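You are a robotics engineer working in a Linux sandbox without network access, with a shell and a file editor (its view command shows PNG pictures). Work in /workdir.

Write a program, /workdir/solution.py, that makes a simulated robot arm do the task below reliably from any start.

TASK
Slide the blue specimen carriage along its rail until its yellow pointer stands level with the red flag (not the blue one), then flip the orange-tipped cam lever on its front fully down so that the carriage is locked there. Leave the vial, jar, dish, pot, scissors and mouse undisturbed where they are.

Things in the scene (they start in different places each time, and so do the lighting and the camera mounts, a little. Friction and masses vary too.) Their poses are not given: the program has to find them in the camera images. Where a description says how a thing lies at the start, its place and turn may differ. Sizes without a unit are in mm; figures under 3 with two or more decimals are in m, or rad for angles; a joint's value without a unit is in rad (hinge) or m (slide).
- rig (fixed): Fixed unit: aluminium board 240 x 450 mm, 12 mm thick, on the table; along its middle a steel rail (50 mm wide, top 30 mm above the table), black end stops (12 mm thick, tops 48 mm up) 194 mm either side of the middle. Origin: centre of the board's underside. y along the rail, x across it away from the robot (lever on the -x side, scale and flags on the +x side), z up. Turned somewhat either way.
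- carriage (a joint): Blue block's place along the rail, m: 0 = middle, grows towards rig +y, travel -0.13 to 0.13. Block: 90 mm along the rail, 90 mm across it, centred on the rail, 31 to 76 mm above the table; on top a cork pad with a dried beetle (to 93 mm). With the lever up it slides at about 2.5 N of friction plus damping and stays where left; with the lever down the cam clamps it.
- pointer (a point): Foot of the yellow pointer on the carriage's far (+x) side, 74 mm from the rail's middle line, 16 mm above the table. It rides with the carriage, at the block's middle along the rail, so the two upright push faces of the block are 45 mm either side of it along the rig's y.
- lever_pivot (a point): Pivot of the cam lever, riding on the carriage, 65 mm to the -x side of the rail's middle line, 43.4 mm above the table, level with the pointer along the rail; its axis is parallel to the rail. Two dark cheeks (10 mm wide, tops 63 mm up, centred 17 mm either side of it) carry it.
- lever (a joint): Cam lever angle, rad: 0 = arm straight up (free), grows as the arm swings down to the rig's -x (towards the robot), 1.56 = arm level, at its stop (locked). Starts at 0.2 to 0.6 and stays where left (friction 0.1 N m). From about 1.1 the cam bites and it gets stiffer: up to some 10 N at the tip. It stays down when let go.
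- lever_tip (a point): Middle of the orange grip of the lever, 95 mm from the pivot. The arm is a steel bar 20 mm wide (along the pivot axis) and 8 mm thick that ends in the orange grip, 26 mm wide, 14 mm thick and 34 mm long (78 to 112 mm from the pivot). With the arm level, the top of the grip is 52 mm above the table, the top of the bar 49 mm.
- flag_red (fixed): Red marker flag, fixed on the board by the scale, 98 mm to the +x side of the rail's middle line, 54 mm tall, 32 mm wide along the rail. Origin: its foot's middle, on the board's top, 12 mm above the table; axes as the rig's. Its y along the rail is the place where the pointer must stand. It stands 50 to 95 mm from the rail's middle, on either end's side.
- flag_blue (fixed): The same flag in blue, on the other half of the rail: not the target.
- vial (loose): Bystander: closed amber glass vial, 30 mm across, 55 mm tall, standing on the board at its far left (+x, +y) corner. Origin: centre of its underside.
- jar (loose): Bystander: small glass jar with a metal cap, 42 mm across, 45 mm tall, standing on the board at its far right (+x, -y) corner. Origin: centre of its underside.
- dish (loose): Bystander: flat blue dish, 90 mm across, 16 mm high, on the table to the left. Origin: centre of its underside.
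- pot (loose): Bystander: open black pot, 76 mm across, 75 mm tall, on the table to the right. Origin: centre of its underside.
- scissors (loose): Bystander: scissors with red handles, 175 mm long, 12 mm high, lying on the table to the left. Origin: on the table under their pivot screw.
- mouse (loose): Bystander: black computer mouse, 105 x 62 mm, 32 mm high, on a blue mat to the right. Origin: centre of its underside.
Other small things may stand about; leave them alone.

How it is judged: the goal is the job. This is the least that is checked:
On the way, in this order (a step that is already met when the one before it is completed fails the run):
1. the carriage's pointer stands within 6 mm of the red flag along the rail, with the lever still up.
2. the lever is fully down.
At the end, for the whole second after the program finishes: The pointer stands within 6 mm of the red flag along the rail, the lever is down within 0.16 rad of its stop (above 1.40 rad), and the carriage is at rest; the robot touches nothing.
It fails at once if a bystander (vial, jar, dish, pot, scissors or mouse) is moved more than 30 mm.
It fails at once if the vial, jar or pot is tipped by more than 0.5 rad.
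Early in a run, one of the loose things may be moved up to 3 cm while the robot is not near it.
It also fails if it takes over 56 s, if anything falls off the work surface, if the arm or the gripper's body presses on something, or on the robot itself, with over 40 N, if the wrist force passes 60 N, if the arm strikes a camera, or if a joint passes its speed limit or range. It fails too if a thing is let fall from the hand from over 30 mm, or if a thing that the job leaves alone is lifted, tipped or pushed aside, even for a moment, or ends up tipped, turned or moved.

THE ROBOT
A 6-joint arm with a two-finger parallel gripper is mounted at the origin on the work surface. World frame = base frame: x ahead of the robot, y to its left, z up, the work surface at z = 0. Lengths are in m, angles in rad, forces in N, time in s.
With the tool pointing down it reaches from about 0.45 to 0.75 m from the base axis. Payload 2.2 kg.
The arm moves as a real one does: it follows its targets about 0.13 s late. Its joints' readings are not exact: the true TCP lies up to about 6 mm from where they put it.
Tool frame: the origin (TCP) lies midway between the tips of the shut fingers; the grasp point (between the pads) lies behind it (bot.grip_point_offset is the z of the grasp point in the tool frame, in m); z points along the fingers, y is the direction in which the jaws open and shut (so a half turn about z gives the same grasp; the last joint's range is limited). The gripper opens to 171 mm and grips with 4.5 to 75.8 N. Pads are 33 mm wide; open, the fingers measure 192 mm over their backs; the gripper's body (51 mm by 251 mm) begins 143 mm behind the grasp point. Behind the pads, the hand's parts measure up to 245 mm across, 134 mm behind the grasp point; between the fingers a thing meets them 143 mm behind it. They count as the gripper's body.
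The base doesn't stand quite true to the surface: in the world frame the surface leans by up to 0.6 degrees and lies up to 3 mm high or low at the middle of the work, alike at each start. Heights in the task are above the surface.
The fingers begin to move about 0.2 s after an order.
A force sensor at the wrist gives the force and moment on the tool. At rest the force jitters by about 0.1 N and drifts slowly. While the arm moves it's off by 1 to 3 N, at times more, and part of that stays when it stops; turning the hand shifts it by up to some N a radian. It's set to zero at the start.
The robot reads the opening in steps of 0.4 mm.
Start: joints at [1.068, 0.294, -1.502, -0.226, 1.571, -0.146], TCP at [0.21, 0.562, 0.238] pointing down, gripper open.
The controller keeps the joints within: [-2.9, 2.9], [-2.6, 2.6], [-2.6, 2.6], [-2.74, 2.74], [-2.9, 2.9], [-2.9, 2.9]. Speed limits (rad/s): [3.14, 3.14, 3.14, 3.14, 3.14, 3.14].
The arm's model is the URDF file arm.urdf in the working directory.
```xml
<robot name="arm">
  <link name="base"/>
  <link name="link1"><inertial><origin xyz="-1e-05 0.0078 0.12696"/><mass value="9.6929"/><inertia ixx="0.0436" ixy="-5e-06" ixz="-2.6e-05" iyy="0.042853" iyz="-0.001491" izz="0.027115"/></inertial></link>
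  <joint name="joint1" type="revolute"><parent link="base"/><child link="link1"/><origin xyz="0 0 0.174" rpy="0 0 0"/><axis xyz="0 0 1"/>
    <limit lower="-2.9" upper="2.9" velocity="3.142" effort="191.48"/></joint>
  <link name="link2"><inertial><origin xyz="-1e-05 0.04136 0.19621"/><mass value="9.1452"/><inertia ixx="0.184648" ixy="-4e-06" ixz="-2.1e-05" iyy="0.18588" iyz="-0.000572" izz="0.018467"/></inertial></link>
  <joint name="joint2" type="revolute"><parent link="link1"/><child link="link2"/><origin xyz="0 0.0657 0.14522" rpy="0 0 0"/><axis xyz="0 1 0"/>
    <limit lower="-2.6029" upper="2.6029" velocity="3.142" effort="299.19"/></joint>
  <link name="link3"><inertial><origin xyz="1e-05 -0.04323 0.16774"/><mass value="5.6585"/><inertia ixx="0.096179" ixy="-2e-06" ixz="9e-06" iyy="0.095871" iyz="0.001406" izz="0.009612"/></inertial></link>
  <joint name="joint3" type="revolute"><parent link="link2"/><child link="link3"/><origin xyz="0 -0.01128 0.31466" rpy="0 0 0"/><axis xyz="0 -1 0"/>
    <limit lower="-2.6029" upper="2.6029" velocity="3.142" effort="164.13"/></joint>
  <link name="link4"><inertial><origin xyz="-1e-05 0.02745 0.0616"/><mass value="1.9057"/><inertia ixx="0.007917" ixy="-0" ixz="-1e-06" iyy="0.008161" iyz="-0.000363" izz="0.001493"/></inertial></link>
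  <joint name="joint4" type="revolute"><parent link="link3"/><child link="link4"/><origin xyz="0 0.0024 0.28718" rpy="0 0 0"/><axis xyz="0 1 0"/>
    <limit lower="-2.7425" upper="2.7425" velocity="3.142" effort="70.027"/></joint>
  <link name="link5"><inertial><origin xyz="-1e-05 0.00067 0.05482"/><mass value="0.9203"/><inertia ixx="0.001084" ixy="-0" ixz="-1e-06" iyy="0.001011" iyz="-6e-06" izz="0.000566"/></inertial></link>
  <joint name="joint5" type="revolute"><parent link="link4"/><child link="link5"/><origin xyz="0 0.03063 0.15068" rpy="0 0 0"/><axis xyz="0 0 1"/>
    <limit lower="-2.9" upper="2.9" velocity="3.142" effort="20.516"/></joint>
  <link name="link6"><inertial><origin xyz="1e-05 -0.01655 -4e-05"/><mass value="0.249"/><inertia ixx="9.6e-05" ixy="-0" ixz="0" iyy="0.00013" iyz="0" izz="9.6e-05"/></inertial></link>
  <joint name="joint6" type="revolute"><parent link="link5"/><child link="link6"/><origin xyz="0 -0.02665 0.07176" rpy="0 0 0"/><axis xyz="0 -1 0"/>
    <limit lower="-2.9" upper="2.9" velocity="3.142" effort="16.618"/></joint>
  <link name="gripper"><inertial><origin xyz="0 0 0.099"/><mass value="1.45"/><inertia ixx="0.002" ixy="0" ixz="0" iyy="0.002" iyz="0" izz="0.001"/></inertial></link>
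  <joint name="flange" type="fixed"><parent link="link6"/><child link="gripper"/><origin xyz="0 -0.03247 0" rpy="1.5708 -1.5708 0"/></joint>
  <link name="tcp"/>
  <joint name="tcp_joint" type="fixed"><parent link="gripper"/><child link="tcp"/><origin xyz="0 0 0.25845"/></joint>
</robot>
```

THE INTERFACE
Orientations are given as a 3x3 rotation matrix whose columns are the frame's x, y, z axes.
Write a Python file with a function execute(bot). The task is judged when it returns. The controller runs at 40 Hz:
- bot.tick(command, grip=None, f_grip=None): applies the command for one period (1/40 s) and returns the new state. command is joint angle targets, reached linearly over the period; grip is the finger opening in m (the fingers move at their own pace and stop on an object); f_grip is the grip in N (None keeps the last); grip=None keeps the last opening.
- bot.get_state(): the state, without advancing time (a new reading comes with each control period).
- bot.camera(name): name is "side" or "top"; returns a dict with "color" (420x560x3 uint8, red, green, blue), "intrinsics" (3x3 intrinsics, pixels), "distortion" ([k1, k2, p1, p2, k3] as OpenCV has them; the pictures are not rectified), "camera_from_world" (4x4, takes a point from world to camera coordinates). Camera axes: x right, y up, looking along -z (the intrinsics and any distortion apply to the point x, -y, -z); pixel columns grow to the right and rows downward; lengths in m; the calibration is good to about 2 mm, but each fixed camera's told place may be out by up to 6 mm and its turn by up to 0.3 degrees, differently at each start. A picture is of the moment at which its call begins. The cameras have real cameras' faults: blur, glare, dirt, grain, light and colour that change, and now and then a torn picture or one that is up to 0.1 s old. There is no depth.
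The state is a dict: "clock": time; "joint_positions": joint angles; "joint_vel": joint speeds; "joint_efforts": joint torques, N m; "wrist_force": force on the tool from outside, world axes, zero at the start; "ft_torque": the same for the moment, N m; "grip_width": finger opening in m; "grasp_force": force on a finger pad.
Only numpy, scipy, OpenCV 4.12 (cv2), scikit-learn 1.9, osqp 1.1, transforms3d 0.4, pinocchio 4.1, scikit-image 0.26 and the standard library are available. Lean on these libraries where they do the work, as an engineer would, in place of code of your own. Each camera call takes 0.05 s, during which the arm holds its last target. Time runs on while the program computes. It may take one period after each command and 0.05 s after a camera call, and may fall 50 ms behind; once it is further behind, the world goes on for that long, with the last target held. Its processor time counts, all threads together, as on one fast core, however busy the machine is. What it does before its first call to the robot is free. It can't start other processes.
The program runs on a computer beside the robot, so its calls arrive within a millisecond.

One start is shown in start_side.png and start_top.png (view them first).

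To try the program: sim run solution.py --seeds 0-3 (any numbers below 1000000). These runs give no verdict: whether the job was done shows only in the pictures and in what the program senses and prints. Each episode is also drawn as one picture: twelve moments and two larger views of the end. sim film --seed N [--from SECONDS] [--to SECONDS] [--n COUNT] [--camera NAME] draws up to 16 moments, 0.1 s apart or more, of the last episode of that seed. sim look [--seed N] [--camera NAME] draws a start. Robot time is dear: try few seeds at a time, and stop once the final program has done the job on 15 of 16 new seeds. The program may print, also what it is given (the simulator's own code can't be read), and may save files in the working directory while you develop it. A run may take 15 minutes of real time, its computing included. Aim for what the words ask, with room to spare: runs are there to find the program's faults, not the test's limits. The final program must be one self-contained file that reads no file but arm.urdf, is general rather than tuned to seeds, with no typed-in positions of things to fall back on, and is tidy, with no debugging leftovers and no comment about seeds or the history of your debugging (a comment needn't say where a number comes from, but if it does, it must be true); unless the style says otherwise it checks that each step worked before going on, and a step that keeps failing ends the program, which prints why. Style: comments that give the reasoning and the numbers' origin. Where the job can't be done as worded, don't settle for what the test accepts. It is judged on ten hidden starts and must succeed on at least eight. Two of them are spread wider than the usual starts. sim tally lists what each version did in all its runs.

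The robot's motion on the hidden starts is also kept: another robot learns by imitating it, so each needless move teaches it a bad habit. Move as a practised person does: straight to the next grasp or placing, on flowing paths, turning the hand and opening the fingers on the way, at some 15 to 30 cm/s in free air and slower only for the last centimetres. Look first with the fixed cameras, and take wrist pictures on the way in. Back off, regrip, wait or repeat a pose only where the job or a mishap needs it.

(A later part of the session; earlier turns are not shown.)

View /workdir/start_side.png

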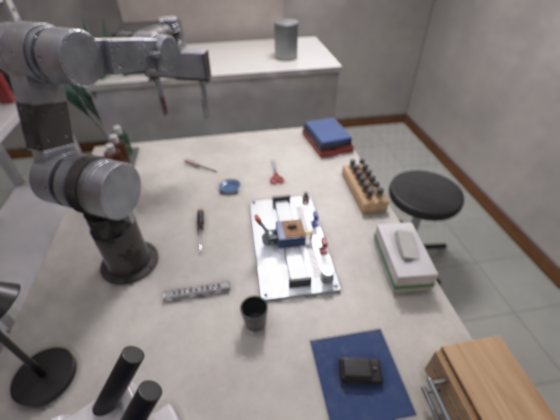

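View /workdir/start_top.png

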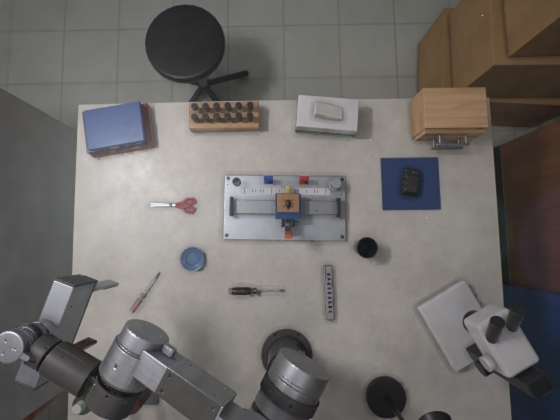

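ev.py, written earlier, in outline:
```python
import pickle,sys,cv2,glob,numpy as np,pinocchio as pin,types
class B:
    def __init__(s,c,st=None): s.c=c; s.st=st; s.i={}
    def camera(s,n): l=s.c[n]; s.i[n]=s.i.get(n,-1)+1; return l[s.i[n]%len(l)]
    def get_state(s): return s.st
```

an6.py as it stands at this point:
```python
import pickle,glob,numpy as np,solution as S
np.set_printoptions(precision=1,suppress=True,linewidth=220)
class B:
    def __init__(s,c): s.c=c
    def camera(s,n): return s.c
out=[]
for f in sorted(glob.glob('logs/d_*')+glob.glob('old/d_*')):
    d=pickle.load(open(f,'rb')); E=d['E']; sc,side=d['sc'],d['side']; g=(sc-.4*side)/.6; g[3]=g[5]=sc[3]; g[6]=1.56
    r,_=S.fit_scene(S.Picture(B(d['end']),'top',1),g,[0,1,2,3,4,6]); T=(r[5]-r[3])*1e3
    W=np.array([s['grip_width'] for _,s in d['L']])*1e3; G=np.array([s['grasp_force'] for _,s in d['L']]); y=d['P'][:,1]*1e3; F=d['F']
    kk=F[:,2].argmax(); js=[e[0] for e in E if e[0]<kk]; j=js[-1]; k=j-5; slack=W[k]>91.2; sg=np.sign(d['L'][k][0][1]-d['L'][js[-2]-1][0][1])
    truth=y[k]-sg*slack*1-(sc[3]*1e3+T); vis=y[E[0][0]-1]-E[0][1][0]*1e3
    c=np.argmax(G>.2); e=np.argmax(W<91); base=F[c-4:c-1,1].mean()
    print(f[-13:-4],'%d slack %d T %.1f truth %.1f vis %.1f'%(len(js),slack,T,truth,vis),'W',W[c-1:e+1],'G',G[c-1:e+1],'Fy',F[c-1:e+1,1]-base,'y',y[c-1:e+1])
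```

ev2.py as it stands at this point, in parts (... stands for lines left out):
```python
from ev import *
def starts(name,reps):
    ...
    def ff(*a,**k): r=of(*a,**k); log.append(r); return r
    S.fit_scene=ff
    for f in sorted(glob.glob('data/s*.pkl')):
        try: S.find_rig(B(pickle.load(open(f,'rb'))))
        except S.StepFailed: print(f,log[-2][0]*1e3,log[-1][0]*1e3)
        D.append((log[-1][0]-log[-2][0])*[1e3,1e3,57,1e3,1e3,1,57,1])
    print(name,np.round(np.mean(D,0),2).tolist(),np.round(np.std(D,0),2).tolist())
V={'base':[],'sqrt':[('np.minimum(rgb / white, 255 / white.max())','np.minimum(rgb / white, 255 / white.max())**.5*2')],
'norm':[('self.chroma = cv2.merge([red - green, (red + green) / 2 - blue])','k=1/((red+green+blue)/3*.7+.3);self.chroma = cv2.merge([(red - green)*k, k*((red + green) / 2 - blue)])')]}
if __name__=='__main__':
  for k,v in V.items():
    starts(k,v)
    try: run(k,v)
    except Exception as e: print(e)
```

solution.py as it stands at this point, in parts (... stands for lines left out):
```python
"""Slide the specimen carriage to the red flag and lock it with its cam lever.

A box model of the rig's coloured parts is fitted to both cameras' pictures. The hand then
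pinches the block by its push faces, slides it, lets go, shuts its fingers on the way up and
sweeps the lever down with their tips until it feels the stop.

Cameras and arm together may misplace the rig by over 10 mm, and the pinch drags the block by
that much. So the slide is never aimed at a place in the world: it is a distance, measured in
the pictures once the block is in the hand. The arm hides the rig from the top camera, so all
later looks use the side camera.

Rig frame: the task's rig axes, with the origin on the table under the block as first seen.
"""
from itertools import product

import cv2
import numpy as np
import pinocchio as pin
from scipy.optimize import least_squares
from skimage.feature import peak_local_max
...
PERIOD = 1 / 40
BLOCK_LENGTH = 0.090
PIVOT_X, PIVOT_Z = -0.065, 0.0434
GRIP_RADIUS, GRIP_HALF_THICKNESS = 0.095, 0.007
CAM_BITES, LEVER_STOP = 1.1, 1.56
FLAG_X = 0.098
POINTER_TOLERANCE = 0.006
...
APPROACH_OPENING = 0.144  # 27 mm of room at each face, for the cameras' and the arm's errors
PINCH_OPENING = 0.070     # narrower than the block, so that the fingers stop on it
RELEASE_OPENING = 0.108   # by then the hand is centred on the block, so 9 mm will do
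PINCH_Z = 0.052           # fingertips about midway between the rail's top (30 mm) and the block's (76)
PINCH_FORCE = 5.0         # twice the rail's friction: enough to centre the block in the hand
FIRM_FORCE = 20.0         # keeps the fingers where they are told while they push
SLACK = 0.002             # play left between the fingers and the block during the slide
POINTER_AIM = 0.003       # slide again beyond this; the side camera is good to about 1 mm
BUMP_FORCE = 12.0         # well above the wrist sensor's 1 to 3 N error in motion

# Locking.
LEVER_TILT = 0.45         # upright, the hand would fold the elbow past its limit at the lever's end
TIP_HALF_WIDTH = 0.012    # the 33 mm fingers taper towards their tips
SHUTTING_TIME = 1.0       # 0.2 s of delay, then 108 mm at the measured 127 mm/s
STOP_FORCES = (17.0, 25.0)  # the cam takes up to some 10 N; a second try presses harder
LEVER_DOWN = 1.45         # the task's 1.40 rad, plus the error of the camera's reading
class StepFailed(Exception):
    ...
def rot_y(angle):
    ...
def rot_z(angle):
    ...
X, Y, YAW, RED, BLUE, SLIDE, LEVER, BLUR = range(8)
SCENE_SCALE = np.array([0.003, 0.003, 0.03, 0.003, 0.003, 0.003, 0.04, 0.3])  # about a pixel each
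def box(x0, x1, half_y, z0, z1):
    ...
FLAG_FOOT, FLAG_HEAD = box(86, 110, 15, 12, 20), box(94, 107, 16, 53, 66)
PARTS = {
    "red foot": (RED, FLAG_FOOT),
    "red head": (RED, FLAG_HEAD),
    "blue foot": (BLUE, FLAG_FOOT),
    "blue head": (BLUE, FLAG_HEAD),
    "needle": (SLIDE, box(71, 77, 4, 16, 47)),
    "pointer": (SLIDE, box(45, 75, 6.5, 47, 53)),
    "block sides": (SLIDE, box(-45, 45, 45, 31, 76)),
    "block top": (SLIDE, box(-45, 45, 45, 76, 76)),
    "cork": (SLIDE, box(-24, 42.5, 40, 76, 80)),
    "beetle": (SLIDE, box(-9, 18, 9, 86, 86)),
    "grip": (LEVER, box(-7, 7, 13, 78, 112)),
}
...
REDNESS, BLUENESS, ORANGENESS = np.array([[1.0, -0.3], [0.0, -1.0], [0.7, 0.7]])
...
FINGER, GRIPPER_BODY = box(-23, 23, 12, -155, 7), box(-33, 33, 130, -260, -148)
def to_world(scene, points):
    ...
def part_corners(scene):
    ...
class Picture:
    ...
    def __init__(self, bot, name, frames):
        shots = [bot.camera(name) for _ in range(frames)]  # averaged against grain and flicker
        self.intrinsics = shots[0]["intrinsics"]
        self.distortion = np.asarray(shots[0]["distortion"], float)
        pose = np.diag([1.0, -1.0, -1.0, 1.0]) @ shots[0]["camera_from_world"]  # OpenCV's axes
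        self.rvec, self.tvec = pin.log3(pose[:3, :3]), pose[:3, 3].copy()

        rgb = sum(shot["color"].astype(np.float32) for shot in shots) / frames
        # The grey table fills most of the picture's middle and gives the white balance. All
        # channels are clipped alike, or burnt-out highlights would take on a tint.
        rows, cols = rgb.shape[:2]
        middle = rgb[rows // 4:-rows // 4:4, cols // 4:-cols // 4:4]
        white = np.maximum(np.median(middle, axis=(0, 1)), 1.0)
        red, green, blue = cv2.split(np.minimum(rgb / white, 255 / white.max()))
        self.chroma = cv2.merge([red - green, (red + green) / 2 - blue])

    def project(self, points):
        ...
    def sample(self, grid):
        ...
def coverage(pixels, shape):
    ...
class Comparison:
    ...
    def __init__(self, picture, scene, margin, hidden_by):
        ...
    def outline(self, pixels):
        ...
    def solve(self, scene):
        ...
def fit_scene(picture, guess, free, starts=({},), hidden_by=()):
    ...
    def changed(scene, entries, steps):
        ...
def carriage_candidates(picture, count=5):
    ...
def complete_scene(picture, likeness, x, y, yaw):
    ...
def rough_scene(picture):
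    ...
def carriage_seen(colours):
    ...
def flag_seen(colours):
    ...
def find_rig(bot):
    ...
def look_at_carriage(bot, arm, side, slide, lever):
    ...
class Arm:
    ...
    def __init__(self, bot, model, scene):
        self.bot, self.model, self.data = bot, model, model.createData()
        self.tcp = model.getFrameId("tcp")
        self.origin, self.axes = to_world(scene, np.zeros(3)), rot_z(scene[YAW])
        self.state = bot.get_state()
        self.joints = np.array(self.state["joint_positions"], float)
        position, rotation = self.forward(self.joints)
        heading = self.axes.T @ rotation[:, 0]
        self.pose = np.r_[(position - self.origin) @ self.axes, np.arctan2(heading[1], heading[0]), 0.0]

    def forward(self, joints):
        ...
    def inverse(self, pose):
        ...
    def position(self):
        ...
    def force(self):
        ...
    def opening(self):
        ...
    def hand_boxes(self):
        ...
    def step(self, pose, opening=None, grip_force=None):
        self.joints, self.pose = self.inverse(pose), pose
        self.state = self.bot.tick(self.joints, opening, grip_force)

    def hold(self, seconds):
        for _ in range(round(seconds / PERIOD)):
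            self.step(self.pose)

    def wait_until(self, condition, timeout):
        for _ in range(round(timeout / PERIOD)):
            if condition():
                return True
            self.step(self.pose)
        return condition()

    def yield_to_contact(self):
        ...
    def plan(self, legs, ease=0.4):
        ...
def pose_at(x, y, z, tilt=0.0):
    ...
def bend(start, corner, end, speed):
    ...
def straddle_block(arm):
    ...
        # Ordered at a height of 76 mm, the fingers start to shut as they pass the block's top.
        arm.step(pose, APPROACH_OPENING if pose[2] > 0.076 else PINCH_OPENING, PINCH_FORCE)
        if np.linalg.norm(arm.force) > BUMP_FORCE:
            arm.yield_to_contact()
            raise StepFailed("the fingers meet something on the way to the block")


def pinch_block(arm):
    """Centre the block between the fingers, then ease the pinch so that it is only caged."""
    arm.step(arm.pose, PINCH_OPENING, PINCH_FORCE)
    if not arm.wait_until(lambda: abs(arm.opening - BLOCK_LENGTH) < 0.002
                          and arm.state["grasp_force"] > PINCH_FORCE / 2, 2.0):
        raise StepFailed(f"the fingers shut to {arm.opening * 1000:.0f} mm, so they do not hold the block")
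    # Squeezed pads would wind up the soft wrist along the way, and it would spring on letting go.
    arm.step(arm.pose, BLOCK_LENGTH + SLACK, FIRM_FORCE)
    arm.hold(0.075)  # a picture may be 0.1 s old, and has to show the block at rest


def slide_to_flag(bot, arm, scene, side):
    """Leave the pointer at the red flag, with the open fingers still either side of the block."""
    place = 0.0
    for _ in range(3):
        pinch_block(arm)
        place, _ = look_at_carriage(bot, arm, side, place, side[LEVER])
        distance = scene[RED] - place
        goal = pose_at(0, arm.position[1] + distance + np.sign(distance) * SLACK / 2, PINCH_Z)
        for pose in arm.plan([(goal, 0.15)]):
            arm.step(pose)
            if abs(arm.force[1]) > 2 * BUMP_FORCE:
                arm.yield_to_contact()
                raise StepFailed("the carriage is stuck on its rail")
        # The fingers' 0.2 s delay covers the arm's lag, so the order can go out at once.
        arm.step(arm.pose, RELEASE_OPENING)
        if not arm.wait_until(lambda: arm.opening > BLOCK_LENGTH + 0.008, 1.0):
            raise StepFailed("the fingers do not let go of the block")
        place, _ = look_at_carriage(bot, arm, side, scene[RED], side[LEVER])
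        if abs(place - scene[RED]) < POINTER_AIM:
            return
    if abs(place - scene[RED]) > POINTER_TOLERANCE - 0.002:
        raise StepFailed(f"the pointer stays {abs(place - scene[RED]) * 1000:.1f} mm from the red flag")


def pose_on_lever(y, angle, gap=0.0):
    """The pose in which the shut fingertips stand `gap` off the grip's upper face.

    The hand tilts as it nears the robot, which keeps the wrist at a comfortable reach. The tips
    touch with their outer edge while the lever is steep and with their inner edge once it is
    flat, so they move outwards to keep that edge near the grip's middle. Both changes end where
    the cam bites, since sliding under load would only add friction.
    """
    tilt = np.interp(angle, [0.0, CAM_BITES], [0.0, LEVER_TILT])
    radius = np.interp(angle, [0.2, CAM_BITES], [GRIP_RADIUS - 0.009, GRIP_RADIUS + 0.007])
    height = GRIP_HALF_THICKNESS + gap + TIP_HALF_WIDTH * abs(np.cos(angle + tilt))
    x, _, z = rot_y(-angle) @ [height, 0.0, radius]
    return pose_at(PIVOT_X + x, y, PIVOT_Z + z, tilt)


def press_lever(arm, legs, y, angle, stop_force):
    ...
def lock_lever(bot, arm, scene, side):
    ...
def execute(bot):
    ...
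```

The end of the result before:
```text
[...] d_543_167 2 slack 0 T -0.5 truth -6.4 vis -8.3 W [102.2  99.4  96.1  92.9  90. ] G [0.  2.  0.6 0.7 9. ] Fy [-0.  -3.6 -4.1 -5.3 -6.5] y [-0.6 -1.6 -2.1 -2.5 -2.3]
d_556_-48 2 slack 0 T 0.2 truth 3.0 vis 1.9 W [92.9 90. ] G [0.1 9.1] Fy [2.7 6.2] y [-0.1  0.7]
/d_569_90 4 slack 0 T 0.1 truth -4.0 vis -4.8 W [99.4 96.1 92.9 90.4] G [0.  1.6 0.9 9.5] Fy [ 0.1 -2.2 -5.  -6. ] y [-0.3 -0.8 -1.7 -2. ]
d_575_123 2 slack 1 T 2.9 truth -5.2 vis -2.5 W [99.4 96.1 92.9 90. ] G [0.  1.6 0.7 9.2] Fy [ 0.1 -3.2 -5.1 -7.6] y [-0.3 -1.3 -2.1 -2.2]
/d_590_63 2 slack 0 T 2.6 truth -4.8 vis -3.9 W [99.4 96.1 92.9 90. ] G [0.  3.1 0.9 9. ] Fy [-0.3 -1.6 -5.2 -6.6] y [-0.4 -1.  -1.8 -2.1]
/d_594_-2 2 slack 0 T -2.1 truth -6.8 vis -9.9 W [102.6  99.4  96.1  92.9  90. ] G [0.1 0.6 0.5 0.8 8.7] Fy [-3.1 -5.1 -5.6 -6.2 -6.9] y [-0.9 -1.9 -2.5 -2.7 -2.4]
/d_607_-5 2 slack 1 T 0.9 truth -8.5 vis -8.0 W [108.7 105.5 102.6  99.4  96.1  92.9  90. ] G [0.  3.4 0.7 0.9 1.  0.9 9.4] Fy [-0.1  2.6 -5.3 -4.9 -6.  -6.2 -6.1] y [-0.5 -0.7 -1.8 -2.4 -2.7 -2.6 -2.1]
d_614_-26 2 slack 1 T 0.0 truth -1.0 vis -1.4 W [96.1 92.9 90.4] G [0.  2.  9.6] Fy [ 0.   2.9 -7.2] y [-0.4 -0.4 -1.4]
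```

```bash
cd /workdir; cp solution.py v7.py; python3 - <<'E'
s=open('solution.py').read()
def R(a,b):
    global s
    assert s.count(a)==1,a
    s=s.replace(a,b)
R('''Cameras and arm together may misplace the rig by over 10 mm, and the pinch drags the block by
that much. So the slide is never aimed at a place in the world: it is a distance, measured in
the pictures once the block is in the hand. The arm hides the rig from the top camera, so all
later looks use the side camera.
''','''Cameras and arm together may misplace the rig by over 10 mm, so the slide is never aimed at a
place in the world. The pictures give the distance from pointer to flag, and the first touch of
the shutting fingers gives the block's place by the arm's own reckoning; each is good to about
1 mm. The arm hides the rig from the top camera, so the side camera checks the results.
''')
R("POINTER_AIM = 0.003       # slide again beyond this; the side camera is good to about 1 mm\n",
"""TOUCH_FORCE = 2.5         # the rail's friction: the least that a finger feels as it drags the block
POINTER_AIM = 0.0045      # slide again beyond this; in glare the side camera alone can err by 4 mm
CAMERA_TRUST = 0.6        # so only this share of the error that it shows is corrected at a time
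""")
R('''        self.state = self.bot.tick(self.joints, opening, grip_force)
''','''        self.state = self.bot.tick(self.joints, opening, grip_force)
        self.record.append((self.opening, self.state["grasp_force"], self.position[1], self.force[1]))
''')
R('''        self.joints = np.array(self.state''','''        self.record = []  # each period's opening, pad force, and place and force along the rail
        self.joints = np.array(self.state''')
i=s.index("    def hold("); j=s.index("    def wait_until"); s=s[:i]+s[j:]
i=s.index("def pinch_block"); j=s.index("def pose_on_lever")
s=s[:i]+'''def pinch_block(arm):
    """Centre the block between the fingers. Returns where along the rail it stood before."""
    arm.step(arm.pose, PINCH_OPENING, PINCH_FORCE)
    if not arm.wait_until(lambda: abs(arm.opening - BLOCK_LENGTH) < 0.002
                          and arm.state["grasp_force"] > PINCH_FORCE / 2, 2.0):
        raise StepFailed(f"the fingers shut to {arm.opening * 1000:.0f} mm, so they do not hold the block")

    # The nearer finger meets the block first, and half the gap left then is the block's offset.
    # Dragging the block bends the soft wrist towards where it stood, which gives the side.
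    opening, pad_force, place, force = np.array(arm.record).T
    start = np.flatnonzero(opening > opening[-20:].max() - 0.001)[-1]  # when they began to shut
    touching = (pad_force[start:] > 0.05) | (abs(force[start:] - force[start]) > TOUCH_FORCE)
    touch = start + max(touching.argmax(), 1)
    gap = (opening[touch - 1] + opening[touch]) / 2 - BLOCK_LENGTH
    return place[touch - 1] + np.sign(np.mean(place[touch:]) - place[touch - 1]) * gap / 2


def slide_to_flag(bot, arm, scene, side):
    """Leave the pointer at the red flag, with the open fingers still either side of the block."""
    distance = scene[RED]
    for _ in range(3):
        goal = pinch_block(arm) + distance
        goal += np.sign(goal - arm.position[1]) * SLACK / 2
        for pose in arm.plan([(pose_at(0, goal, PINCH_Z), 0.15)]):
            # Squeezed pads would wind up the wrist on the way, and it would spring on letting go.
            arm.step(pose, BLOCK_LENGTH + SLACK, FIRM_FORCE)
            if abs(arm.force[1]) > 2 * BUMP_FORCE:
                arm.yield_to_contact()
                raise StepFailed("the carriage is stuck on its rail")
        # The fingers' 0.2 s delay covers the arm's lag, so the order can go out at once.
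        arm.step(arm.pose, RELEASE_OPENING)
        if not arm.wait_until(lambda: arm.opening > BLOCK_LENGTH + 0.008, 1.0):
            raise StepFailed("the fingers do not let go of the block")
        place, _ = look_at_carriage(bot, arm, side, scene[RED], side[LEVER])
        if abs(scene[RED] - place) < POINTER_AIM:
            return
        distance = CAMERA_TRUST * (scene[RED] - place)
    raise StepFailed(f"the pointer stays {abs(scene[RED] - place) * 1000:.1f} mm from the red flag")


'''+s[j:]
R("opening[-20:].max() - 0.001)[-1]  # when they began to shut","opening[-20:].max() - 0.001)[-1]  # shutting takes under 20 periods")
open('solution.py','w').write(s)
E
cat > an7.py <<'E'
import pickle,glob,numpy as np,solution as S,types
exec(open('an6.py').read().split("    c=np.argmax")[0]+"""
    e=np.argmax((abs(W-90)<2)&(G>2.5)); a=types.SimpleNamespace(step=lambda *x:0,wait_until=lambda *x:True,pose=0,record=list(zip(W/1e3,G,y/1e3,F[:,1]))[:e+1])
    t=S.pinch_block(a)*1e3; out.append((t-truth,vis-truth)); print(f,'%.1f %.1f %.1f'%(truth,t,vis),G[:e-8].max())
print(np.mean(out,0),np.std(out,0))""")
E
python3 an7.py
cat > fault2.py <<'E'
import sys; sys.path.insert(0,'/workdir')
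import solution as S, dev, numpy as np
def execute(bot):
    os=S.straddle_block
    def F(arm):
        d=arm.axes[:,1]*-0.018; arm.origin=arm.origin+d; arm.pose[1]+=0.018; os(arm)
    S.straddle_block=F
    dev.execute(bot)
E
mv logs/d_* old/; sim run dev.py --seeds 114,5,2 | grep -v drawn;  sim run fault2.py --seeds 3 | grep -v drawn; python3 an6.py | head -4
```

```text
logs/d_596_-85.pkl -0.4 0.1 -2.8 0.0
old/d_512_-98.pkl -2.7 -4.1 -2.5 0.0
old/d_512_78.pkl -4.4 -2.8 -4.1 0.0
old/d_522_203.pkl -6.0 -5.7 -5.1 0.0
old/d_522_81.pkl -4.7 -4.3 -4.2 0.0
old/d_541_-66.pkl -6.1 -5.7 -8.2 0.0
old/d_543_167.pkl -6.4 -6.0 -8.3 0.0
old/d_556_-48.pkl 3.0 1.7 1.9 0.0
old/d_569_90.pkl -4.0 -4.2 -4.8 0.0
old/d_575_123.pkl -5.2 -4.2 -2.5 0.0
old/d_590_63.pkl -4.8 -4.2 -3.9 0.0
old/d_594_-2.pkl -6.8 -7.5 -9.9 0.0
old/d_607_-5.pkl -8.5 -9.0 -8.0 0.0
old/d_614_-26.pkl -1.0 -2.7 -1.4 0.0
[-0.1 -0.4] [0.9 1.5]
seed 114: ran (14.32 s, 0.34 s of it while the program computed)
  peaks (forces smoothed over 0.04 s; joint_speed as a share of its limit): {'wrist_N': 23.15, 'joint_speed': 0.32}
  printed:
    Locked: pointer -2.7 mm from the red flag, lever at 1.49 rad.
    T 10.9 flag 71.3 lever0 0.57 yaw 0.11 looks [('79.1', '0.57', 'y 73.8'), ('74.4', '0.58', 'y 64.4'), ('68.6', '1.49', 'y 65.9')] TOP err -3.4 lever 1.59
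    stop at [-166.3   65.5   55.5] F [-2.2  1.8 26. ]
seed 5: ran (12.27 s, 0.42 s of it while the program computed)
  peaks (forces smoothed over 0.04 s; joint_speed as a share of its limit): {'wrist_N': 24.55, 'joint_speed': 0.31}
  printed:
    Locked: pointer +2.3 mm from the red flag, lever at 1.57 rad.
    T 9.4 flag 73.5 lever0 0.26 yaw -0.11 looks [('73.5', '0.27', 'y 71.8'), ('75.9', '1.57', 'y 71.3')] TOP err 1.3 lever 1.61
    stop at [-165.9   71.    55.7] F [-3.9 -3.9 26.7]
seed 2: ran (13.22 s, 0.62 s of it while the program computed)
  peaks (forces smoothed over 0.04 s; joint_speed as a share of its limit): {'wrist_N': 26.45, 'joint_speed': 0.32}
  printed:
    Locked: pointer -1.4 mm from the red flag, lever at 1.54 rad.
    T 9.7 flag -68.2 lever0 0.56 yaw -0.21 looks [('-67.8', '0.58', 'y -77.8'), ('-69.6', '1.54', 'y -76.7')] TOP err -1.1 lever 1.64
    stop at [-166.8  -76.7   55.8] F [-9.4 -0.4 28.8]
3 run
seed 3: ran (13.47 s, 0.4 s of it while the program computed)
  peaks (forces smoothed over 0.04 s; joint_speed as a share of its limit): {'wrist_N': 23.96, 'joint_speed': 0.31}
  printed:
    Locked: pointer +0.2 mm from the red flag, lever at 1.52 rad.
    T 9.8 flag -97.0 lever0 0.48 yaw 0.04 looks [('-96.8', '0.48', 'y -80.2'), ('-96.9', '1.52', 'y -80.0')] TOP err -1.6 lever 1.58
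    stop at [-166.6  -79.6   55.4] F [-6.5  5.2 25.4]
1 run
Traceback (most recent call last):
  File "/workdir/an6.py", line 11, in <module>
    kk=F[:,2].argmax(); js=[e[0] for e in E if e[0]<kk]; j=js[-1]; k=j-5; slack=W[k]>91.2; sg=np.sign(d['L'][k][0][1]-d['L'][js[-2]-1][0][1])
                                                                                                                             ~~^^^^
IndexError: list index out of range
```

```bash
cd /workdir; for f in logs/d_*; do cp $f old/$(basename $f .pkl)_b.pkl; done; cat > ev3.py <<'E'
from ev import *
import solution as S0
DS=[pickle.load(open(f,'rb')) for f in sorted(glob.glob('old/d_*'))]
T=[]
for d in DS:
    sc,side=d['sc'],d['side']; g=(sc-.4*side)/.6; g[3]=g[5]=sc[3]; g[6]=1.56
    r,_=S0.fit_scene(S0.Picture(B({'top':[d['end']]}),'top',1),g,[0,1,2,3,4,6]); T.append(r[5]-r[3])
def run(name,reps):
    src=open('solution.py').read()
    for a,b in reps: assert a in src,a; src=src.replace(a,b)
    S=types.ModuleType('S'); exec(src,S.__dict__); out=[]; ol=S.least_squares; last={}
    def ls(*a,**k): last['r']=ol(*a,**k); return last['r']
    S.least_squares=ls
    for d,t in zip(DS,T):
        st={n:[c for m,i,c in d['C'] if m==n and i==0] for n in('top','side')}; sc=d['sc']
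        side,c0=S.fit_scene(S.Picture(B(st),'side',2),d['side'],[0,1,2,3,4,6,7])
        kk=d['F'][:,2].argmax(); i,c=[(i,c) for n,i,c in d['C'] if n=='side' and 0<i<kk][-1]
        b=B({'side':[c]},d['L'][i-1][1]); s,a=S.look_at_carriage(b,S.Arm(b,M,sc),side,sc[3],side[6]); r=last['r']
        sd=np.sqrt(np.linalg.inv(r.jac.T@r.jac)[0,0]*np.mean(r.fun**2))*3
        out.append([(s-sc[3]-t)*1e3,sd*10,c0['grip']@S.ORANGENESS*10])
    out=np.array(out); print(name); print(np.c_[out.T,out.mean(0),out.std(0)])
N='self.chroma = cv2.merge([red - green, (red + green) / 2 - blue])'
run('base',[])
run('norm',[(N,'k=1/((red+green+blue)/3*.7+.3);self.chroma = cv2.merge([(red - green)*k, k*((red + green) / 2 - blue)])')])
run('norm2',[(N,'k=1/((red+green+blue)/3*.95+.05);self.chroma = cv2.merge([(red - green)*k, k*((red + green) / 2 - blue)])')])
E
OMP_NUM_THREADS=1 python3 ev3.py; ls old
```

```text
base
[[-0.4  0.5 -0.5  1.   0.8  1.2  1.9  1.8 -1.7 -2.1 -1.3 -1.1  1.9  0.9  4.7  6.  -0.1 -0.3  0.7  2. ]
 [ 1.6  1.5  1.2  1.7  1.4  1.3  2.3  2.1  2.4  2.   2.   1.3  1.8  1.8  3.   3.3  1.   1.7  1.9  0.6]
 [ 5.4  4.2  6.1  3.   2.6  4.   3.9  3.9  4.1  2.3  2.3  3.8  2.7  2.7  2.   2.   5.3  4.1  3.6  1.2]]
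norm
[[-0.4  0.4 -0.6  1.1  0.2  0.5  1.3  0.7 -1.9 -1.8 -1.  -1.5  1.4  0.7  3.8  5.  -0.4 -0.3  0.4  1.7]
 [ 1.6  1.6  1.5  1.9  1.5  1.6  2.2  2.   2.4  2.5  2.4  1.8  2.1  2.3  3.1  3.   1.3  2.   2.   0.5]
 [ 6.6  5.2  6.9  3.2  2.9  5.4  4.8  4.8  4.9  2.8  2.8  4.9  3.5  3.5  2.3  2.3  6.4  5.   4.3  1.4]]
norm2
[[-0.4  0.3 -0.8  1.  -0.   0.4 -0.1  0.5 -1.9 -1.5 -0.6 -1.3  1.5  1.1  3.8  4.2 -0.2 -0.3  0.3  1.6]
 [ 1.8  1.7  1.7  2.1  1.6  2.1  2.1  1.9  2.4  2.7  2.7  2.   2.3  2.6  3.1  3.1  1.5  2.4  2.2  0.5]
 [ 7.3  5.6  7.2  3.4  3.   6.3  5.3  5.3  5.2  3.   3.1  5.5  3.9  4.   2.4  2.4  7.   5.5  4.8  1.6]]
d_512_-98.pkl
d_512_78.pkl
d_522_203.pkl
d_522_81.pkl
d_541_-66.pkl
d_543_167.pkl
d_556_-48.pkl
d_556_-48_b.pkl
d_569_90.pkl
d_575_123.pkl
d_575_123_b.pkl
d_590_63.pkl
d_594_-2.pkl
d_594_-2_b.pkl
d_596_-85.pkl
d_596_-85_b.pkl
d_607_-5.pkl
d_614_-26.pkl
```

```bash
cd /workdir; python3 - <<'E'
s=open('solution.py').read()
def R(a,b):
    global s
    assert s.count(a)==1,a
    s=s.replace(a,b)
i=s.index("    opening, pad_force, place, force ="); j=s.index("    gap = (")
s=s[:i]+'''    # The last 20 periods reach back to about when the fingers began to shut.
    opening, pad_force, place = np.array(arm.record[-20:]).T
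    widest = opening.argmax()
    touch = widest + 1 + np.argmax(pad_force[widest + 1:] > 0.02)  # a free pad reads zero
'''+s[j:]
R(", self.position[1], self.force[1]))",", self.position[1]))")
R("each period's opening, pad force, and place and force along the rail","each period's opening, pad force and place along the rail")
R("TOUCH_FORCE = 2.5         # the rail's friction: the least that a finger feels as it drags the block\n","")
R("in glare the side camera alone can err by 4 mm","the side camera is mostly good to 2 mm")
R("CAMERA_TRUST = 0.6        # so only this share of the error that it shows is corrected at a time","CAMERA_TRUST = 0.5        # share of a seen error to correct: in glare the camera can err by 6 mm")
open('solution.py','w').write(s)
E
python3 - <<'E'
import pickle,glob,numpy as np,solution as S,types
np.set_printoptions(precision=2,suppress=True,linewidth=220)
for f in sorted(glob.glob('old/d_*')):
    d=pickle.load(open(f,'rb')); W=np.array([s['grip_width'] for _,s in d['L']]); G=np.array([s['grasp_force'] for _,s in d['L']]); y=d['P'][:,1]
    ok=(abs(W-.09)<.002)&(G>2.5); es=[e for e in np.flatnonzero(ok[1:]&~ok[:-1])+1 if W[e-6:e].max()>.1 and not ok[e-6:e].any()]
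    for e in es:
        a=types.SimpleNamespace(step=lambda *x:0,wait_until=lambda *x:True,pose=0,record=list(zip(W,G,y))[:e+1])
        print(f[4:],'%.1f'%((S.pinch_block(a)-y[e-12])*1e3),'W20 %.0f'%(W[e-19]*1e3),G[e-19:e-12].max(),G[e-12:e+1], d['F'][e-12:e+1,1].round(0) if '556' in f else '')
E
```

```text
d_512_-98.pkl -3.7 W20 135 0.0 [0.   0.   0.   0.   0.   0.   0.   0.   0.   0.   4.06 1.81 9.18] 
d_512_78.pkl -3.8 W20 135 0.0 [0.   0.   0.   0.   0.   0.   0.   0.   0.   0.   0.03 1.27 9.41] 
d_522_203.pkl -5.0 W20 135 0.0 [0.   0.   0.   0.   0.   0.   0.   0.   0.   1.75 1.24 1.34 9.37] 
d_522_203.pkl 2.8 W20 91 0.8742656372487545 [0.   0.   0.   0.   0.   0.   0.   0.   0.   0.   3.21 1.04 6.03] 
d_522_81.pkl -3.9 W20 135 0.0 [0.   0.   0.   0.   0.   0.   0.   0.   0.   0.   0.94 0.45 8.75] 
d_541_-66.pkl -5.4 W20 135 0.0 [0.   0.   0.   0.   0.   0.   0.   0.   0.   0.64 1.52 1.46 9.64] 
d_543_167.pkl -5.3 W20 135 0.0 [0.   0.   0.   0.   0.   0.   0.   0.   0.   2.04 0.58 0.73 8.96] 
d_556_-48.pkl 2.1 W20 135 0.0 [0.   0.   0.   0.   0.   0.   0.   0.   0.   0.   0.   0.07 9.13] [-1. -1. -1. -1. -1. -1. -1. -1. -1. -1. -1.  2.  6.]
d_556_-48_b.pkl 17.6 W20 143 1.3193637505173683 [1.1  1.01 1.31 1.22 1.06 0.91 0.84 0.92 1.01 1.02 1.   1.43 4.77] [4. 5. 4. 3. 3. 3. 3. 4. 4. 4. 4. 2. 1.]
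d_569_90.pkl -3.6 W20 135 0.0 [0.   0.   0.   0.   0.   0.   0.   0.   0.   0.   1.56 0.86 9.48] 
d_569_90.pkl -3.1 W20 91 1.1584794893860817 [0.   0.   0.   0.   0.   0.   0.   0.   0.   0.   0.   0.   2.77] 
d_575_123.pkl -3.5 W20 135 0.0 [0.   0.   0.   0.   0.   0.   0.   0.   0.   0.   1.62 0.68 9.17] 
d_575_123_b.pkl -3.3 W20 143 0.0 [0.   0.   0.   0.   0.   0.   0.   0.   0.   1.25 0.55 1.56 5.07] 
d_590_63.pkl -3.6 W20 135 0.0 [0.   0.   0.   0.   0.   0.   0.   0.   0.   0.   3.05 0.89 9.05] 
d_594_-2.pkl -7.0 W20 135 0.0 [0.   0.   0.   0.   0.   0.   0.   0.   0.13 0.6  0.49 0.82 8.75] 
d_594_-2_b.pkl -6.7 W20 143 0.0 [0.   0.   0.   0.   0.   0.   0.   2.54 0.69 0.58 0.76 1.79 5.19] 
d_596_-85.pkl 0.3 W20 143 0.0 [0.   0.   0.   0.   0.   0.   0.   0.   0.   0.   0.   2.31 5.16] 
d_596_-85.pkl -1.9 W20 93 0.0019378759316168725 [0.   0.   0.   0.   0.   0.   0.   0.   0.   0.   0.   1.69 3.91] 
d_596_-85_b.pkl 0.3 W20 143 0.0 [0.   0.   0.   0.   0.   0.   0.   0.   0.   0.   0.   2.31 5.16] 
d_596_-85_b.pkl -2.2 W20 93 0.1896345941349864 [0.   0.   0.   0.   0.   0.   0.   0.   0.   0.   0.   1.46 4.98] 
d_607_-5.pkl -8.5 W20 135 0.0 [0.   0.   0.   0.   0.   0.   0.   3.36 0.72 0.87 0.95 0.86 9.38] 
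d_614_-26.pkl -2.1 W20 135 0.0 [0.   0.   0.   0.   0.   0.   0.   0.   0.   0.   0.   1.98 9.58]
```

```bash
cd /workdir; awk 'length>110' solution.py; sed -n 1,50p solution.py; sed -n '/^def straddle/,/^def pose_on_lever/p' solution.py; rm -f pics/*; for r in 200-203 204-207 208-211 212-215; do sim run solution.py --seeds $r | grep -v -e drawn -e printed; done; sim tally solution.py | tail -1; python3 - <<'E'
import cv2,glob,numpy as np
fs=sorted(glob.glob('pics/film_*'),key=lambda f:int(f.split('_')[-1][:-4]))
ims=[]
for f in fs:
    im=cv2.resize(cv2.imread(f)[810:1060,790:1020],None,fx=2,fy=2,interpolation=2); cv2.putText(im,f.split('_')[-1][:-4],(5,25),0,.8,(0,0,255),2); ims.append(im)
cv2.imwrite('z.png',np.vstack([np.hstack(ims[i:i+4]) for i in range(0,16,4)]))
E
```

View /workdir/z.png

```text
"""Slide the specimen carriage to the red flag and lock it with its cam lever.

A box model of the rig's coloured parts is fitted to both cameras' pictures. The hand then
pinches the block by its push faces, slides it, lets go, shuts its fingers on the way up and
sweeps the lever down with their tips until it feels the stop.

Cameras and arm together may misplace the rig by over 10 mm, so the slide is never aimed at a
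place in the world. The pictures give the distance from pointer to flag, and the first touch of
the shutting fingers gives the block's place by the arm's own reckoning; each is good to about
1 mm. The arm hides the rig from the top camera, so the side camera checks the results.

Rig frame: the task's rig axes, with the origin on the table under the block as first seen.
"""
from itertools import product

import cv2
import numpy as np
import pinocchio as pin
from scipy.optimize import least_squares
from skimage.feature import peak_local_max

cv2.setNumThreads(1)

# From the task's description (m, rad, s).
PERIOD = 1 / 40
BLOCK_LENGTH = 0.090
PIVOT_X, PIVOT_Z = -0.065, 0.0434
GRIP_RADIUS, GRIP_HALF_THICKNESS = 0.095, 0.007
CAM_BITES, LEVER_STOP = 1.1, 1.56
FLAG_X = 0.098
POINTER_TOLERANCE = 0.006

# Sliding.
APPROACH_OPENING = 0.144  # 27 mm of room at each face, for the cameras' and the arm's errors
PINCH_OPENING = 0.070     # narrower than the block, so that the fingers stop on it
RELEASE_OPENING = 0.108   # by then the hand is centred on the block, so 9 mm will do
PINCH_Z = 0.052           # fingertips about midway between the rail's top (30 mm) and the block's (76)
PINCH_FORCE = 5.0         # twice the rail's friction: enough to centre the block in the hand
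FIRM_FORCE = 20.0         # keeps the fingers where they are told while they push
SLACK = 0.002             # play left between the fingers and the block during the slide
POINTER_AIM = 0.0045      # slide again beyond this; the side camera is mostly good to 2 mm
CAMERA_TRUST = 0.5        # share of a seen error to correct: in glare the camera can err by 6 mm
BUMP_FORCE = 12.0         # well above the wrist sensor's 1 to 3 N error in motion

# Locking.
LEVER_TILT = 0.45         # upright, the hand would fold the elbow past its limit at the lever's end
TIP_HALF_WIDTH = 0.012    # the 33 mm fingers taper towards their tips
SHUTTING_TIME = 1.0       # 0.2 s of delay, then 108 mm at the measured 127 mm/s
STOP_FORCES = (17.0, 25.0)  # the cam takes up to some 10 N; a second try presses harder
LEVER_DOWN = 1.45         # the task's 1.40 rad, plus the error of the camera's reading
def straddle_block(arm):
    """Swing over the lever (top at most 155 mm up) and come down with a finger at each face."""
    corner = pose_at(0, 0, 0.21)
    entry = corner + (arm.pose - corner) * min(1.0, 0.13 / np.linalg.norm((arm.pose - corner)[:3]))
    legs = [(entry, 0.29)] + bend(entry, corner, pose_at(0, 0, 0.11), 0.24)
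    for pose in arm.plan(legs + [(pose_at(0, 0, 0.09), 0.18), (pose_at(0, 0, PINCH_Z), 0.1)], 0.5):
        # Ordered at a height of 76 mm, the fingers start to shut as they pass the block's top.
        arm.step(pose, APPROACH_OPENING if pose[2] > 0.076 else PINCH_OPENING, PINCH_FORCE)
        if np.linalg.norm(arm.force) > BUMP_FORCE:
            arm.yield_to_contact()
            raise StepFailed("the fingers meet something on the way to the block")


def pinch_block(arm):
    """Centre the block between the fingers. Returns where along the rail it stood before."""
    arm.step(arm.pose, PINCH_OPENING, PINCH_FORCE)
    if not arm.wait_until(lambda: abs(arm.opening - BLOCK_LENGTH) < 0.002
                          and arm.state["grasp_force"] > PINCH_FORCE / 2, 2.0):
        raise StepFailed(f"the fingers shut to {arm.opening * 1000:.0f} mm, so they do not hold the block")

    # The nearer finger meets the block first, and half the gap left then is the block's offset.
    # Dragging the block bends the soft wrist towards where it stood, which gives the side.
    # The last 20 periods reach back to about when the fingers began to shut.
    opening, pad_force, place = np.array(arm.record[-20:]).T
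    widest = opening.argmax()
    touch = widest + 1 + np.argmax(pad_force[widest + 1:] > 0.02)  # a free pad reads zero
    gap = (opening[touch - 1] + opening[touch]) / 2 - BLOCK_LENGTH
    return place[touch - 1] + np.sign(np.mean(place[touch:]) - place[touch - 1]) * gap / 2


def slide_to_flag(bot, arm, scene, side):
    """Leave the pointer at the red flag, with the open fingers still either side of the block."""
    distance = scene[RED]
    for _ in range(3):
        goal = pinch_block(arm) + distance
        goal += np.sign(goal - arm.position[1]) * SLACK / 2
        for pose in arm.plan([(pose_at(0, goal, PINCH_Z), 0.15)]):
            # Squeezed pads would wind up the wrist on the way, and it would spring on letting go.
            arm.step(pose, BLOCK_LENGTH + SLACK, FIRM_FORCE)
            if abs(arm.force[1]) > 2 * BUMP_FORCE:
                arm.yield_to_contact()
                raise StepFailed("the carriage is stuck on its rail")
        # The fingers' 0.2 s delay covers the arm's lag, so the order can go out at once.
        arm.step(arm.pose, RELEASE_OPENING)
        if not arm.wait_until(lambda: arm.opening > BLOCK_LENGTH + 0.008, 1.0):
            raise StepFailed("the fingers do not let go of the block")
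        place, _ = look_at_carriage(bot, arm, side, scene[RED], side[LEVER])
        if abs(scene[RED] - place) < POINTER_AIM:
            return
        distance = CAMERA_TRUST * (scene[RED] - place)
    raise StepFailed(f"the pointer stays {abs(scene[RED] - place) * 1000:.1f} mm from the red flag")


def pose_on_lever(y, angle, gap=0.0):
seed 200: ran (10.67 s, 0.24 s of it while the program computed)
  peaks (forces smoothed over 0.04 s; joint_speed as a share of its limit): {'wrist_N': 26.59, 'joint_speed': 0.32}
    Locked: pointer +1.3 mm from the red flag, lever at 1.57 rad.
seed 201: ran (10.67 s, 0.28 s of it while the program computed)
  peaks (forces smoothed over 0.04 s; joint_speed as a share of its limit): {'wrist_N': 26.11, 'joint_speed': 0.27}
    Locked: pointer +1.6 mm from the red flag, lever at 1.56 rad.
seed 202: ran (10.91 s, 0.38 s of it while the program computed)
  peaks (forces smoothed over 0.04 s; joint_speed as a share of its limit): {'wrist_N': 26.12, 'joint_speed': 0.23}
    Locked: pointer -0.2 mm from the red flag, lever at 1.53 rad.
seed 203: ran (10.83 s, 0.21 s of it while the program computed)
  peaks (forces smoothed over 0.04 s; joint_speed as a share of its limit): {'wrist_N': 22.92, 'joint_speed': 0.22}
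    Locked: pointer +0.4 mm from the red flag, lever at 1.56 rad.
4 run
seed 204: ran (10.52 s, 0.25 s of it while the program computed)
  peaks (forces smoothed over 0.04 s; joint_speed as a share of its limit): {'wrist_N': 27.14, 'joint_speed': 0.33}
    Locked: pointer +0.9 mm from the red flag, lever at 1.53 rad.
seed 205: ran (10.9 s, 0.28 s of it while the program computed)
  peaks (forces smoothed over 0.04 s; joint_speed as a share of its limit): {'wrist_N': 27.72, 'joint_speed': 0.24}
    Locked: pointer +0.7 mm from the red flag, lever at 1.55 rad.
seed 206: ran (10.45 s, 0.35 s of it while the program computed)
  peaks (forces smoothed over 0.04 s; joint_speed as a share of its limit): {'wrist_N': 25.62, 'joint_speed': 0.33}
    Locked: pointer -2.7 mm from the red flag, lever at 1.54 rad.
seed 207: ran (10.82 s, 0.33 s of it while the program computed)
  peaks (forces smoothed over 0.04 s; joint_speed as a share of its limit): {'wrist_N': 26.74, 'joint_speed': 0.23}
    Locked: pointer +0.3 mm from the red flag, lever at 1.53 rad.
4 run
seed 208: ran (10.67 s, 0.3 s of it while the program computed)
  peaks (forces smoothed over 0.04 s; joint_speed as a share of its limit): {'wrist_N': 22.72, 'joint_speed': 0.23}
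    Locked: pointer -1.5 mm from the red flag, lever at 1.56 rad.
seed 209: ran (10.88 s, 0.58 s of it while the program computed)
  peaks (forces smoothed over 0.04 s; joint_speed as a share of its limit): {'wrist_N': 25.1, 'joint_speed': 0.3}
    Locked: pointer -2.2 mm from the red flag, lever at 1.54 rad.
seed 210: ran (11.02 s, 0.25 s of it while the program computed)
  peaks (forces smoothed over 0.04 s; joint_speed as a share of its limit): {'wrist_N': 24.56, 'joint_speed': 0.22}
    Locked: pointer -0.5 mm from the red flag, lever at 1.56 rad.
seed 211: ran (12.18 s, 0.41 s of it while the program computed)
  peaks (forces smoothed over 0.04 s; joint_speed as a share of its limit): {'wrist_N': 22.7, 'joint_speed': 0.34}
    Locked: pointer -2.5 mm from the red flag, lever at 1.56 rad.
4 run
seed 212: ran (10.77 s, 0.4 s of it while the program computed)
  peaks (forces smoothed over 0.04 s; joint_speed as a share of its limit): {'wrist_N': 27.49, 'joint_speed': 0.26}
    Locked: pointer +1.0 mm from the red flag, lever at 1.53 rad.
seed 213: ran (10.47 s, 0.37 s of it while the program computed)
  peaks (forces smoothed over 0.04 s; joint_speed as a share of its limit): {'wrist_N': 25.21, 'joint_speed': 0.3}
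    Locked: pointer +0.2 mm from the red flag, lever at 1.55 rad.
seed 214: ran (10.77 s, 0.24 s of it while the program computed)
  peaks (forces smoothed over 0.04 s; joint_speed as a share of its limit): {'wrist_N': 26.82, 'joint_speed': 0.27}
    Locked: pointer -0.4 mm from the red flag, lever at 1.56 rad.
seed 215: ran (10.54 s, 0.19 s of it while the program computed)
  peaks (forces smoothed over 0.04 s; joint_speed as a share of its limit): {'wrist_N': 24.88, 'joint_speed': 0.3}
    Locked: pointer +1.1 mm from the red flag, lever at 1.56 rad.
4 run
version 9, solution.py as it stands: 16 runs, on seeds 200-215; peak wrist force 28 N, highest fall 0 mm, largest shift of a thing to be left alone 0 mm
```

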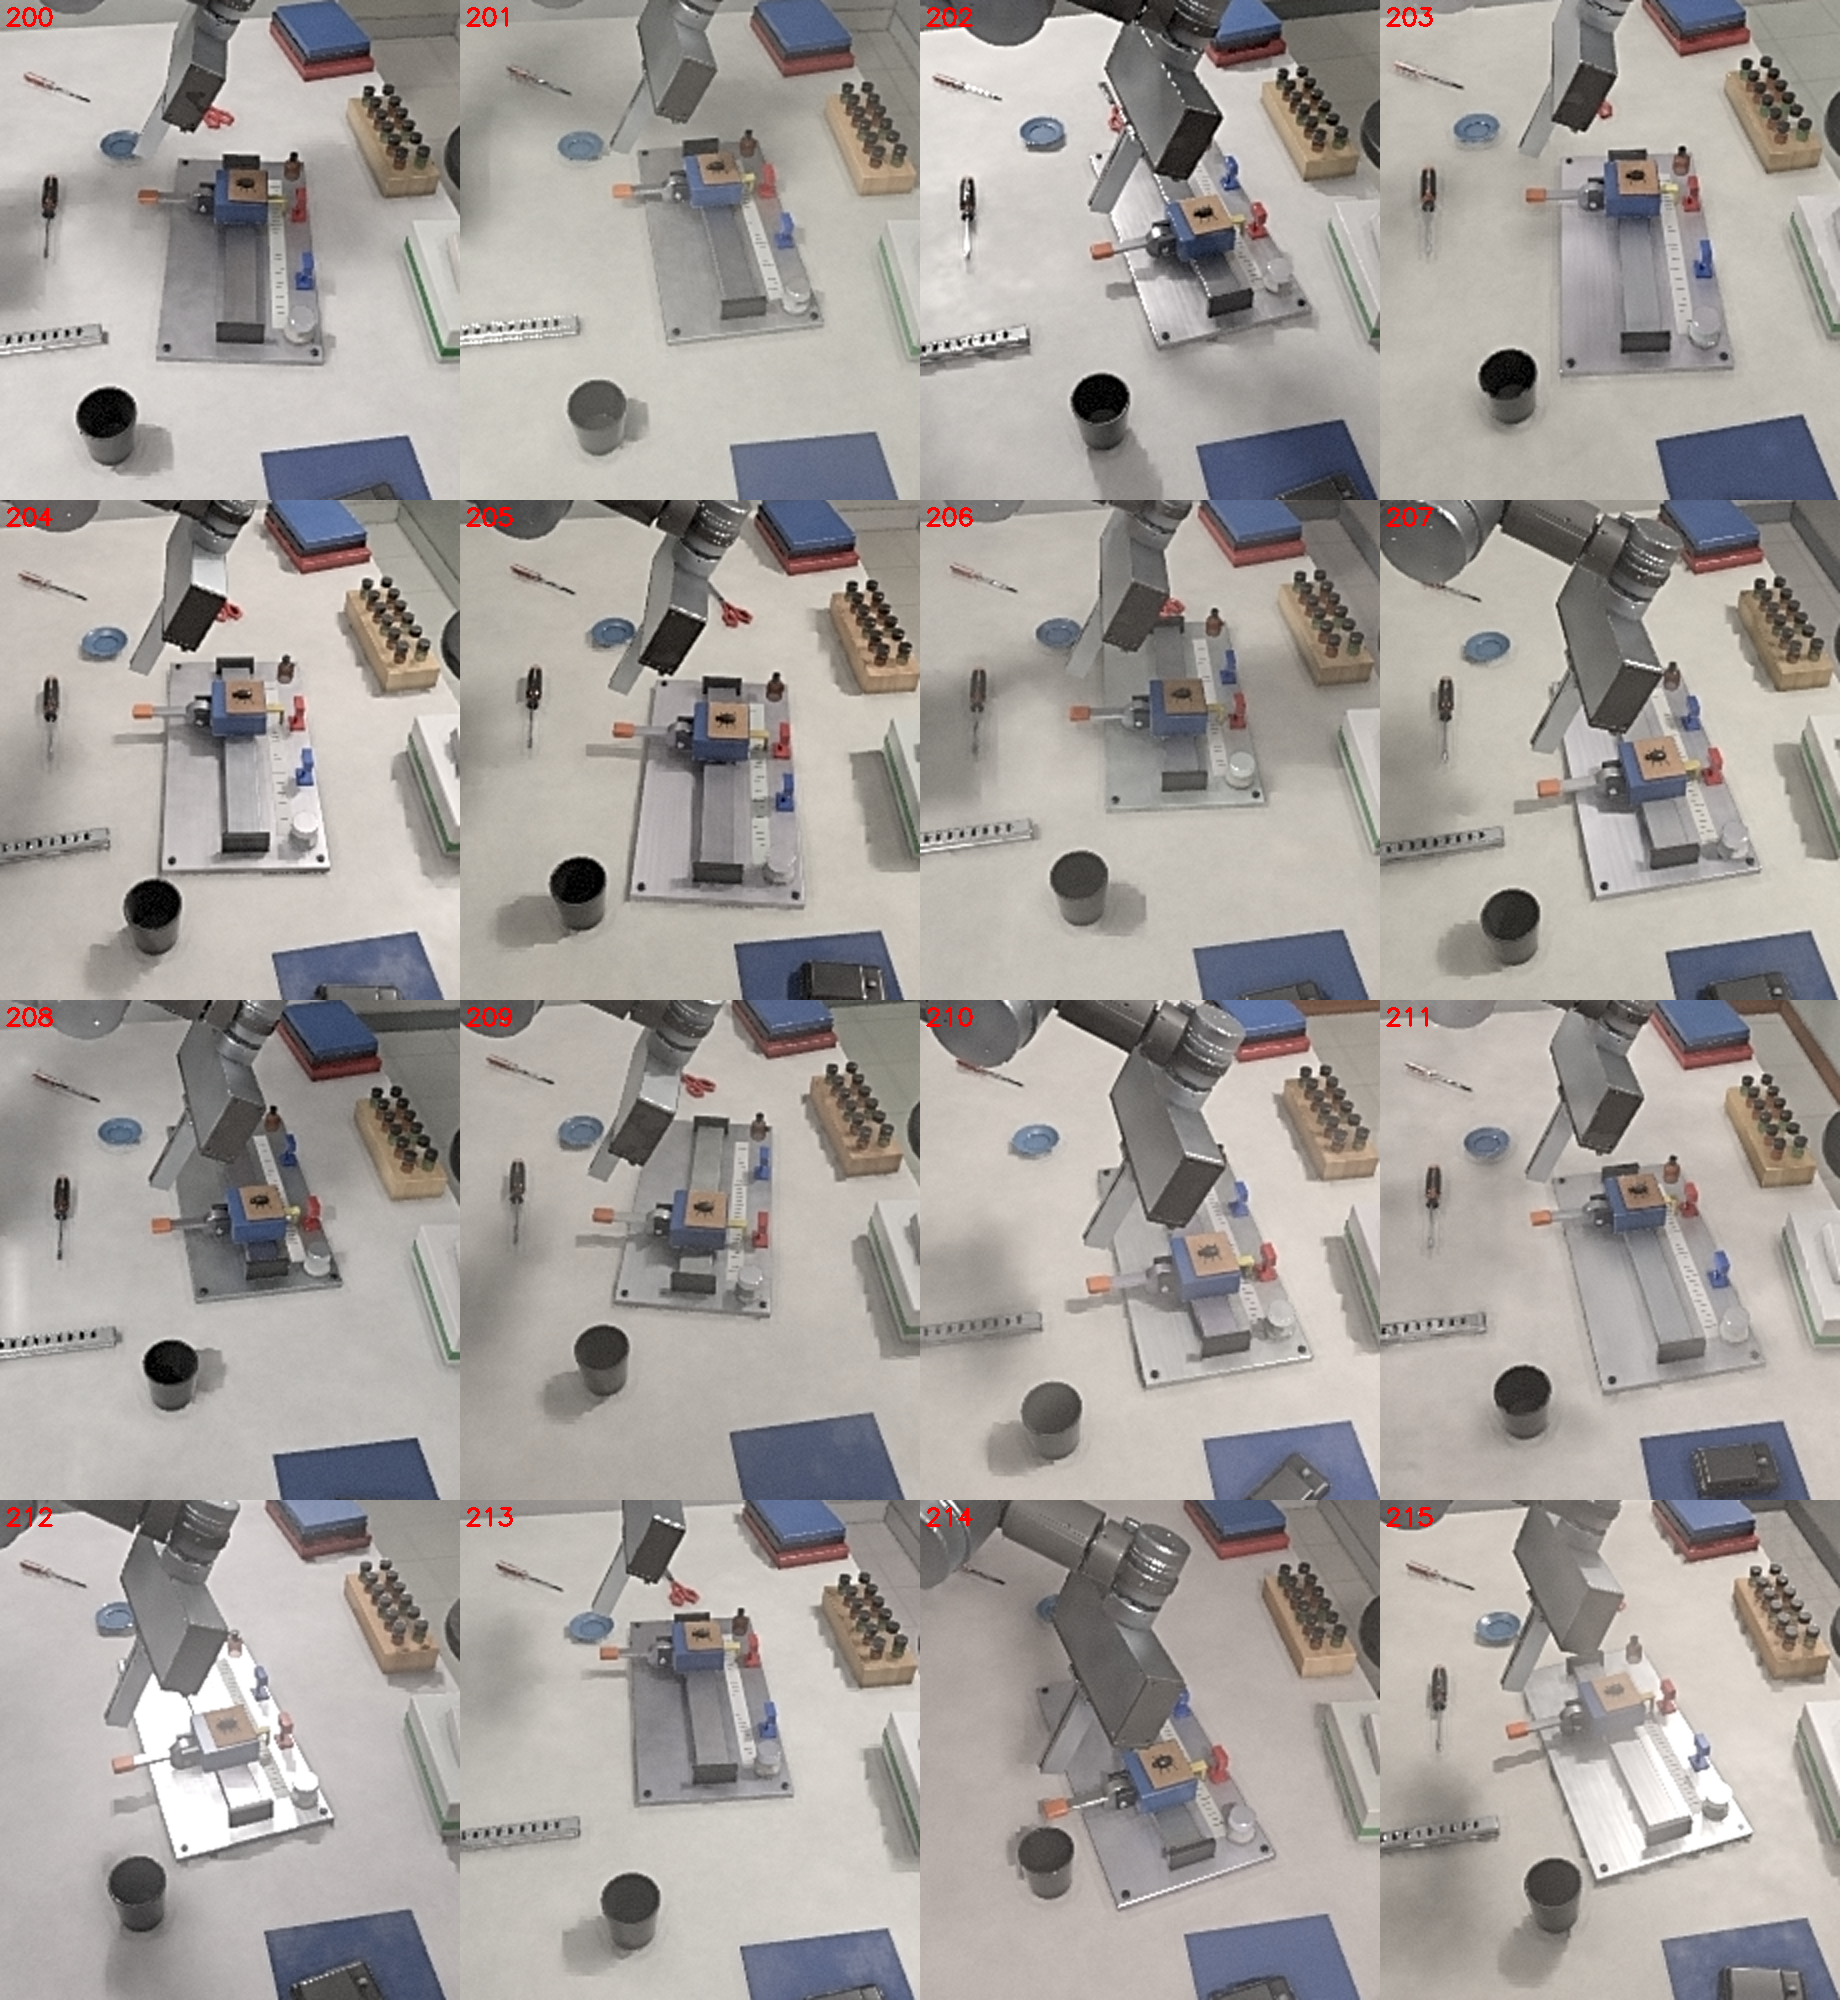

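```bash
cd /workdir; mkdir -p scratch; for f in *; do case $f in solution.py|arm.urdf|start_*.png|pics|scratch) ;; *) mv $f scratch/;; esac; done; ls; sim tally solution.py | tail -1
```

```text
arm.urdf
pics
scratch
solution.py
start_side.png
start_top.png
version 9, solution.py as it stands: 16 runs, on seeds 200-215; peak wrist force 28 N, highest fall 0 mm, largest shift of a thing to be left alone 0 mm
```

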